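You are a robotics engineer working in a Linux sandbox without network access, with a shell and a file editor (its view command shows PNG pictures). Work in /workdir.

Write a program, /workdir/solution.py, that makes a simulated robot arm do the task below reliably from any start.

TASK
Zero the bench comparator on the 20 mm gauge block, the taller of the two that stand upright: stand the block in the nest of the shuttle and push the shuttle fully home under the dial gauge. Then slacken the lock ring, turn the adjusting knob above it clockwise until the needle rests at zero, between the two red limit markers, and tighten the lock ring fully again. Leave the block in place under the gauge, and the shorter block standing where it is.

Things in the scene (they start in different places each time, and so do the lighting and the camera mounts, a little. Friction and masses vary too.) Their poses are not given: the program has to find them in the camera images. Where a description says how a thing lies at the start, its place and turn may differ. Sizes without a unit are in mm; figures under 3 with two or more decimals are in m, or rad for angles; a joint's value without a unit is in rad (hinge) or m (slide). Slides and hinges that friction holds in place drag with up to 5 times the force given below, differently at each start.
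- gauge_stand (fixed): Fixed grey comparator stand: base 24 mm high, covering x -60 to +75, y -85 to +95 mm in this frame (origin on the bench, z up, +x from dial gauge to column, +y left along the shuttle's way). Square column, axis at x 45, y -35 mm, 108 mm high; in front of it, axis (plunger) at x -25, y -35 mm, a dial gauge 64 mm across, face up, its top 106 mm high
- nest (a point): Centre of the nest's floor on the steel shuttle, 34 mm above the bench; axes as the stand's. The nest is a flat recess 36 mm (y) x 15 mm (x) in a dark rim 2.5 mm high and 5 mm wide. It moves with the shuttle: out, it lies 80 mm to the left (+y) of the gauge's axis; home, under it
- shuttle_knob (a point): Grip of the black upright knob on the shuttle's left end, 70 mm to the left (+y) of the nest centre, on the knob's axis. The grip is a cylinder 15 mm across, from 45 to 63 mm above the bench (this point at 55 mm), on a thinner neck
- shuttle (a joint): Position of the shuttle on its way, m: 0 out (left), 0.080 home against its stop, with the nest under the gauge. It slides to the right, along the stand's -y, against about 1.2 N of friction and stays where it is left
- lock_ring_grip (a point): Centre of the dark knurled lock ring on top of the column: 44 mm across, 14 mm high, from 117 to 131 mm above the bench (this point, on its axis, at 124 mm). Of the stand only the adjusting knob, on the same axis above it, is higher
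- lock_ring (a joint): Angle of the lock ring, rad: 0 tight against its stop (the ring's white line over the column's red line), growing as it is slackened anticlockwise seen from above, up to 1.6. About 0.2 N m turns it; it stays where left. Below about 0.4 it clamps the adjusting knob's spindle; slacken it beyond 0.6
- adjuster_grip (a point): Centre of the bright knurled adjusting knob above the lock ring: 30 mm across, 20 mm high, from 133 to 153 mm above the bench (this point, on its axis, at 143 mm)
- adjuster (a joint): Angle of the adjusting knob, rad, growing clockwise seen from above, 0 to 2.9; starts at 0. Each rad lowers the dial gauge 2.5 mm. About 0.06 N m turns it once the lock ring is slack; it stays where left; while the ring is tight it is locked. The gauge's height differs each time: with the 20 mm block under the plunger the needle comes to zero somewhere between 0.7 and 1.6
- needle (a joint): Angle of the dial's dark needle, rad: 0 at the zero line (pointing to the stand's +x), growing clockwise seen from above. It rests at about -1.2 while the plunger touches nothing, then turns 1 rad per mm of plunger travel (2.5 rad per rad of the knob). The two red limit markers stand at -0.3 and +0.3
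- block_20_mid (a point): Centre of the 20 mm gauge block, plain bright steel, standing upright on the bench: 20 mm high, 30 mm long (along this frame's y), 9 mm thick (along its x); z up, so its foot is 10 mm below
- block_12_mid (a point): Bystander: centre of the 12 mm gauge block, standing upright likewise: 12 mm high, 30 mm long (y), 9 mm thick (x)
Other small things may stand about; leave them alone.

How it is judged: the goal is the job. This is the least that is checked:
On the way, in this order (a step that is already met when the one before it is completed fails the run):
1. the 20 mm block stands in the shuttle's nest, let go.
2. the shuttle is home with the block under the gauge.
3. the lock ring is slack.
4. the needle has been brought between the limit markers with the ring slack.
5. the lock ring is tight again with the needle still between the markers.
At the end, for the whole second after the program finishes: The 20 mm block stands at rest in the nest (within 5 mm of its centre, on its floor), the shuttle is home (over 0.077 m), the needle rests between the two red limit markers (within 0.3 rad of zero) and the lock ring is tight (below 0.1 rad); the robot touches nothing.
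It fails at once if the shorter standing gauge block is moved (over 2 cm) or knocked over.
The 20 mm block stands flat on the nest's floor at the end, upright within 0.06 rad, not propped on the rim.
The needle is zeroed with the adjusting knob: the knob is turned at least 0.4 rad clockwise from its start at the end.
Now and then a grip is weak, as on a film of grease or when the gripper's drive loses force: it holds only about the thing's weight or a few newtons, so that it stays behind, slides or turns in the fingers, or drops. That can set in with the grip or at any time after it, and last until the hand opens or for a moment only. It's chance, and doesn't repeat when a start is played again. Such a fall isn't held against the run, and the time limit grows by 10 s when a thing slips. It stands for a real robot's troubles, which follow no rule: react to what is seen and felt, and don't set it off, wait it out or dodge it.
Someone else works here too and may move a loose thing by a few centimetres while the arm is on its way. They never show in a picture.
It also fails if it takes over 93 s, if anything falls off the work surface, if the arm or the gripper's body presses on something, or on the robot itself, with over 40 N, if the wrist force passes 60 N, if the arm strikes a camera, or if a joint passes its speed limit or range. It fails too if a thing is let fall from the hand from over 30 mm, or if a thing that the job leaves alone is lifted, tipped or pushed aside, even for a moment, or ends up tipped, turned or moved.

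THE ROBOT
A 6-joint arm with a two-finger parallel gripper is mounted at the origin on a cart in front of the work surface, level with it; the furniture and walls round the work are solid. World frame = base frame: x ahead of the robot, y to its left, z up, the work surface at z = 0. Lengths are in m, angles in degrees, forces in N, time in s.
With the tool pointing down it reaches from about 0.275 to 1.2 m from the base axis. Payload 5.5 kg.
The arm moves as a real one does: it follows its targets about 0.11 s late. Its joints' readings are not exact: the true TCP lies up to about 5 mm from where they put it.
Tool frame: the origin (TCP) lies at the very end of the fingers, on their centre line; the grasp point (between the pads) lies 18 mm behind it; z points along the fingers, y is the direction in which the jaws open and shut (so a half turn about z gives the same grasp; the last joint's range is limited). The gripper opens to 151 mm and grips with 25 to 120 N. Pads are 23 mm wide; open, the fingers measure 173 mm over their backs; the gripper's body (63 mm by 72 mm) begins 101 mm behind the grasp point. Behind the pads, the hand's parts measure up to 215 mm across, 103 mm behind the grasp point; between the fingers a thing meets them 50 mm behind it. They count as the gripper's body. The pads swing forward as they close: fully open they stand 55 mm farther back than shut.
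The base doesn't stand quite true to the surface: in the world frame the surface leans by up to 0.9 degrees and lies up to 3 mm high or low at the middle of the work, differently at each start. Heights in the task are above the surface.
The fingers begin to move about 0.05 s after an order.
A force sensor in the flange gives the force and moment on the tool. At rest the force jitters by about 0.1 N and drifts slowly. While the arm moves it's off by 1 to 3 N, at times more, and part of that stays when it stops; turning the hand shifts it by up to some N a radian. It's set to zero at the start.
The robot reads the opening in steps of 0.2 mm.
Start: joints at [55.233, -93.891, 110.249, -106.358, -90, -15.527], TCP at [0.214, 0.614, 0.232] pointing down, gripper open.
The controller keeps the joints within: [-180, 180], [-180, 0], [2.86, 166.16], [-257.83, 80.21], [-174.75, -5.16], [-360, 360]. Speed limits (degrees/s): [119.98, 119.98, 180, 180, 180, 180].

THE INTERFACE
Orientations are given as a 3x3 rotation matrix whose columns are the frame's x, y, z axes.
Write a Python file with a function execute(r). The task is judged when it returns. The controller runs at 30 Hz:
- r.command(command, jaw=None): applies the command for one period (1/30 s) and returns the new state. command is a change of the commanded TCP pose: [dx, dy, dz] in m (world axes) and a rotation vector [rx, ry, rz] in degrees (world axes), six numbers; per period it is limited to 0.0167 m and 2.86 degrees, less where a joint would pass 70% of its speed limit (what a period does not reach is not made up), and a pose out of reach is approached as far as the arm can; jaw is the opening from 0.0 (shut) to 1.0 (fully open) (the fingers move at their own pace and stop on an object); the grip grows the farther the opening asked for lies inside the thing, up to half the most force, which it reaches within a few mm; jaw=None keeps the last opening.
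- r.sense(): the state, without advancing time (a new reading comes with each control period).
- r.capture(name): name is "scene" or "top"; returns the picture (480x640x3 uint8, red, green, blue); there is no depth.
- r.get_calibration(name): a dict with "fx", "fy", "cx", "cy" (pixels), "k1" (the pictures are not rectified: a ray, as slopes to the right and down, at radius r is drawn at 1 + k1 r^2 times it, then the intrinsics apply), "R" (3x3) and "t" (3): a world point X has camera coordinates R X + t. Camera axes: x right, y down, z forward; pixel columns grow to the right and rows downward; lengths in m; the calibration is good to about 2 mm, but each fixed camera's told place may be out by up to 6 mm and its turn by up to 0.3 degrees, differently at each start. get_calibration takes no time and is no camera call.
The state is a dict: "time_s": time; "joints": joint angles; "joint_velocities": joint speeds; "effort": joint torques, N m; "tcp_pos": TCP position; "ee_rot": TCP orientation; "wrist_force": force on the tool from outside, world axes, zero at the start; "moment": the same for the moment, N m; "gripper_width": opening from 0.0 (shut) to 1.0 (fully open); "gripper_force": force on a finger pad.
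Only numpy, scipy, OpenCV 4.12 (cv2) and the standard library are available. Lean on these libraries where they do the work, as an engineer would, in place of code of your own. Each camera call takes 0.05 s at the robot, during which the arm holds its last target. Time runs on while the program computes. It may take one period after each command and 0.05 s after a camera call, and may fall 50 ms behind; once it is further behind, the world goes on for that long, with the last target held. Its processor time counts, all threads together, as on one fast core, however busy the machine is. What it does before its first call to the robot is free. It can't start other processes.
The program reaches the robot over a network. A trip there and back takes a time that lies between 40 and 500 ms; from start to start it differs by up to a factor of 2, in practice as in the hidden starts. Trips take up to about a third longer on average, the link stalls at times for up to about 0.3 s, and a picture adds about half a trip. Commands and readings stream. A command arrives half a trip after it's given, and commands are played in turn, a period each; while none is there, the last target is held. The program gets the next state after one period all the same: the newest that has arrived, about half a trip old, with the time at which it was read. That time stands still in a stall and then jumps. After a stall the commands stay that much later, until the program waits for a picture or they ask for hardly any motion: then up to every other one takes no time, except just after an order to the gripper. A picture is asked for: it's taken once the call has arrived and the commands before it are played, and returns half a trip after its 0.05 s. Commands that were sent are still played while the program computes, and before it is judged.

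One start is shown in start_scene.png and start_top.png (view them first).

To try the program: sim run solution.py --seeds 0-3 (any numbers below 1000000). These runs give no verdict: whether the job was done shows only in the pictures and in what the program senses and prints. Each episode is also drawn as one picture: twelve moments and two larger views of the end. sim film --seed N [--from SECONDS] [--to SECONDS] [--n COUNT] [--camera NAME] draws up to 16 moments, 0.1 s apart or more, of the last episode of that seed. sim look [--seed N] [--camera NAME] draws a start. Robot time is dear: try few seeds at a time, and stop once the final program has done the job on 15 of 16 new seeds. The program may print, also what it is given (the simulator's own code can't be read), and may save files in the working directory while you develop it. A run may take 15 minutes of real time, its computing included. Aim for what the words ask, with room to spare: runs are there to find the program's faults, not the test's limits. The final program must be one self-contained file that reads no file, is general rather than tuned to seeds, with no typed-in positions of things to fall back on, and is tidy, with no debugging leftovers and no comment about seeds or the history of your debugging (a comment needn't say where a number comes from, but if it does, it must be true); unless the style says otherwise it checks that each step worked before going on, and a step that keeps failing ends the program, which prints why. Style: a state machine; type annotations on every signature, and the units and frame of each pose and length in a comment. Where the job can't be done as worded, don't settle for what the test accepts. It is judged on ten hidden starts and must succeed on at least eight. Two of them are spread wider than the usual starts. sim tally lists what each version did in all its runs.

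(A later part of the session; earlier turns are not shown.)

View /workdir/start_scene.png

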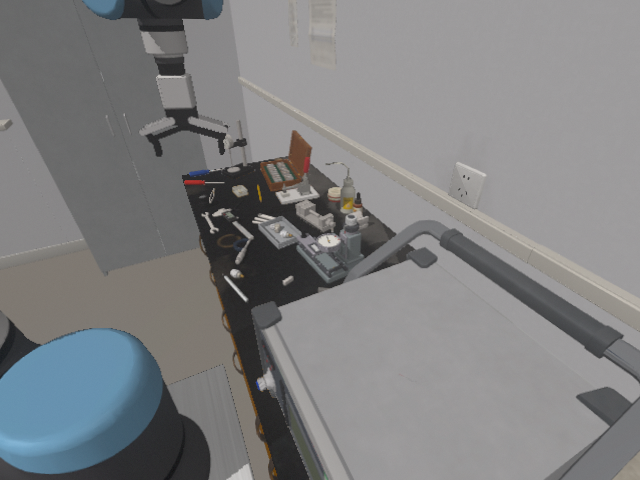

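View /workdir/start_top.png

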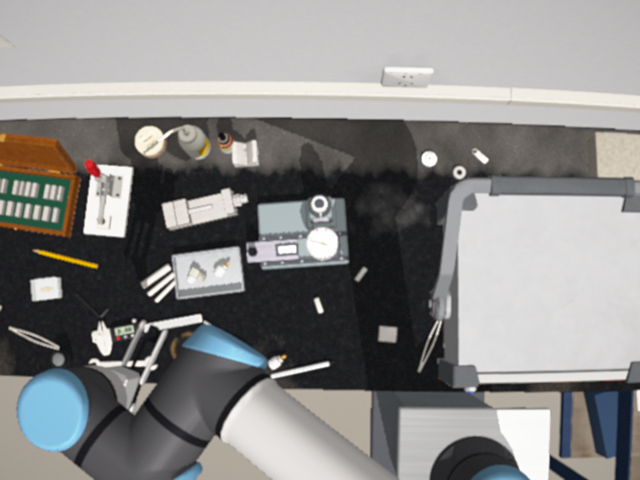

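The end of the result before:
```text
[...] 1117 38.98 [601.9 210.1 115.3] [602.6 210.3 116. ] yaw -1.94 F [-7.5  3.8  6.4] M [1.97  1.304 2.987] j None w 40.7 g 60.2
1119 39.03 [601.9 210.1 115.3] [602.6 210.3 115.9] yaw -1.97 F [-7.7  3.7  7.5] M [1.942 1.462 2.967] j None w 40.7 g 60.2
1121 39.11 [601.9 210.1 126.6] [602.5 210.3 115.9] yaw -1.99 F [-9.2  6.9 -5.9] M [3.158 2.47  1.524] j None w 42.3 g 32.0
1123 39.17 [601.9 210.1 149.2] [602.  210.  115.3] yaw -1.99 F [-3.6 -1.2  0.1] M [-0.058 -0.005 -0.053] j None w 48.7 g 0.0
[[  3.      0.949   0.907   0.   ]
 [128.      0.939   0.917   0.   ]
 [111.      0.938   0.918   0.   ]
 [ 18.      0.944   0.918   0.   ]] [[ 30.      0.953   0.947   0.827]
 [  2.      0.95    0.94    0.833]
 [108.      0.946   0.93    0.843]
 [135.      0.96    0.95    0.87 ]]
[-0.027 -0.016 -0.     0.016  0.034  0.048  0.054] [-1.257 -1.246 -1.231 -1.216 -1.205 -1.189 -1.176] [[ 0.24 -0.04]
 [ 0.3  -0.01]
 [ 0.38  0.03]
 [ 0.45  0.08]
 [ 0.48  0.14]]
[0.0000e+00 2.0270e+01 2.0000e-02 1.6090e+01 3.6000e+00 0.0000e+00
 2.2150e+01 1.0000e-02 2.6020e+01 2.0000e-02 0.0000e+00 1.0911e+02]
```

```bash
cd /workdir; sim run dev/x.py --seeds 2-4 | grep -v "DBG needle\|DBG ring\|DBG Stand\|DBG \[" | cut -c1-220
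```

```text
seed 2: ran (59.41 s, 0.55 s of it while the program computed)
  peaks (forces smoothed over 0.04 s; joint_speed as a share of its limit): {'wrist_N': 30.88, 'joint_speed': 0.52}; upsets: ['block_20 was moved 19 mm at 1.8 s']
  printed:
      0.0 s  SURVEY
      0.0 s  TOUCH_BENCH
      6.0 s  TOUCH_KNOB
    DBG shift [-2.4 -4.8  0.4]
     12.6 s  LOOK_AT_BLOCKS
    DBG moved {0: (array([-0.,  0.,  0.]), 0.94), 1: (array([16.6, -8.9,  0. ]), 0.93)}
     13.4 s  TEST_BLOCK
     17.4 s  TEST_BLOCK
     21.7 s  PICK
     22.3 s  CARRY
     23.7 s  SEAT
    DBG floor 0 0 0.02
    DBG wall 3.58
     28.1 s  SECURE_RING
     30.1 s  needle -1.23 rad, ring 0.51 rad
    DBG twist -0.81 [0.3  1.82] 60
     33.4 s  PUSH_HOME
    DBG home -0.74063342472371
     38.3 s  SLACKEN
    DBG twist 0.75 [0.17 0.25] 60
     43.0 s  needle -1.23 rad, ring 0.88 rad
     43.0 s  ADJUST
    DBG twist -0.8 [0.09 0.12] 53
     47.2 s  needle -0.82 rad, ring 0.97 rad
    DBG gain False 0.5075714930355785 0.8
     47.2 s  ADJUST
    DBG twist -0.51 [0.11 0.13] 53
     50.6 s  needle -0.06 rad, ring 1.02 rad
    DBG gain True 1.4825812585574598 1.3132246789021478
     50.6 s  TIGHTEN
    DBG twist -1.32 [0.29 1.45] 60
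     54.5 s  INSPECT
     55.3 s  needle -0.06 rad, ring 0.03 rad
     55.3 s  TIGHTEN
    DBG twist -0.33 [0.29 1.7 ] 60
     57.9 s  DONE
    saved 9
seed 3: ran (60.25 s, 0.52 s of it while the program computed)
  peaks (forces smoothed over 0.04 s; joint_speed as a share of its limit): {'wrist_N': 32.02, 'joint_speed': 0.56}; upsets: ['block_20 was moved 25 mm at 1.1 s']
  printed:
      0.0 s  SURVEY
      0.0 s  TOUCH_BENCH
      6.8 s  TOUCH_KNOB
    DBG shift [ 3.1  1.6 -3.2]
     13.7 s  LOOK_AT_BLOCKS
    DBG moved {0: (array([0., 0., 0.]), 0.94), 1: (array([-14.1,  23.7,   0. ]), 0.94)}
     14.5 s  TEST_BLOCK
     18.1 s  TEST_BLOCK
     22.1 s  PICK
     22.7 s  CARRY
     24.3 s  SEAT
    DBG floor 0 0 4.32
    DBG wall 3.77
     27.4 s  SECURE_RING
     29.1 s  needle -1.23 rad, ring 0.50 rad
    DBG twist -0.8 [0.29 1.73] 60
     32.3 s  PUSH_HOME
    DBG home -0.4566328515890697
     37.0 s  SLACKEN
    DBG twist 0.75 [0.21 0.25] 60
     41.0 s  needle -1.23 rad, ring 0.90 rad
     41.0 s  ADJUST
    DBG twist -0.8 [0.09 0.13] 58
     44.9 s  needle -1.18 rad, ring 0.95 rad
    DBG gain False 0.05999201750406413 0.8
     44.9 s  ADJUST
    DBG twist -0.58 [0.09 0.11] 58
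     48.4 s  needle -0.52 rad, ring 1.00 rad
    DBG gain False 1.1447791276003194 1.38
     48.4 s  ADJUST
    DBG twist -0.33 [0.12 0.15] 58
     51.5 s  needle -0.02 rad, ring 1.04 rad
    DBG gain True 1.5421437731966448 1.7053085513173305
     51.5 s  TIGHTEN
    DBG twist -1.34 [0.28 1.77] 60
     55.4 s  INSPECT
     56.2 s  needle -0.02 rad, ring 0.03 rad
     56.2 s  TIGHTEN
    DBG twist -0.33 [0.28 1.54] 60
     58.8 s  DONE
    saved 8
seed 4: ran (60.93 s, 0.53 s of it while the program computed)
  peaks (forces smoothed over 0.04 s; joint_speed as a share of its limit): {'wrist_N': 32.51, 'joint_speed': 0.56}
  printed:
      0.0 s  SURVEY
      0.0 s  TOUCH_BENCH
      4.8 s  TOUCH_KNOB
    DBG shift [ 9.1 -4.1  4.7]
     10.7 s  LOOK_AT_BLOCKS
    DBG moved {0: (array([ 0. , -0.1,  0. ]), 0.95), 1: (array([0., 0., 0.]), 0.93)}
     11.7 s  TEST_BLOCK
     15.5 s  TEST_BLOCK
     20.0 s  PICK
     20.7 s  CARRY
     23.2 s  SEAT
    DBG floor 0 0 -0.32
    DBG wall 3.1
     27.4 s  SECURE_RING
     29.0 s  needle -1.22 rad, ring 0.51 rad
    DBG twist -0.81 [0.28 1.59] 59
     32.2 s  PUSH_HOME
    DBG home 0.4447517154575128
     37.3 s  SLACKEN
    DBG twist 0.75 [0.18 0.25] 59
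     41.6 s  needle -1.22 rad, ring 0.91 rad
     41.6 s  ADJUST
    DBG twist -0.8 [0.07 0.12] 52
     45.5 s  needle -0.98 rad, ring 0.99 rad
    DBG gain False 0.3066713868792234 0.8
     45.5 s  ADJUST
    DBG twist -0.61 [0.11 0.14] 52
     49.2 s  needle -0.13 rad, ring 1.03 rad
    DBG gain True 1.392011398697489 1.4120012089463474
     49.2 s  ADJUST
    DBG twist -0.09 [0.13 0.2 ] 52
     52.1 s  needle +0.01 rad, ring 1.07 rad
    DBG gain True 1.462038101499581 1.5034439051507762
     52.1 s  TIGHTEN
    DBG twist -1.37 [0.27 1.61] 59
     56.0 s  INSPECT
     56.9 s  needle +0.01 rad, ring 0.04 rad
     56.9 s  TIGHTEN
    DBG twist -0.34 [0.22 1.34] 59
     59.5 s  DONE
    saved 10
seed 2 drawn, picture: /workdir/pics/film_11_2.png
seed 3 drawn, picture: /workdir/pics/film_11_3.png
seed 4 drawn, picture: /workdir/pics/film_11_4.png
3 run
```

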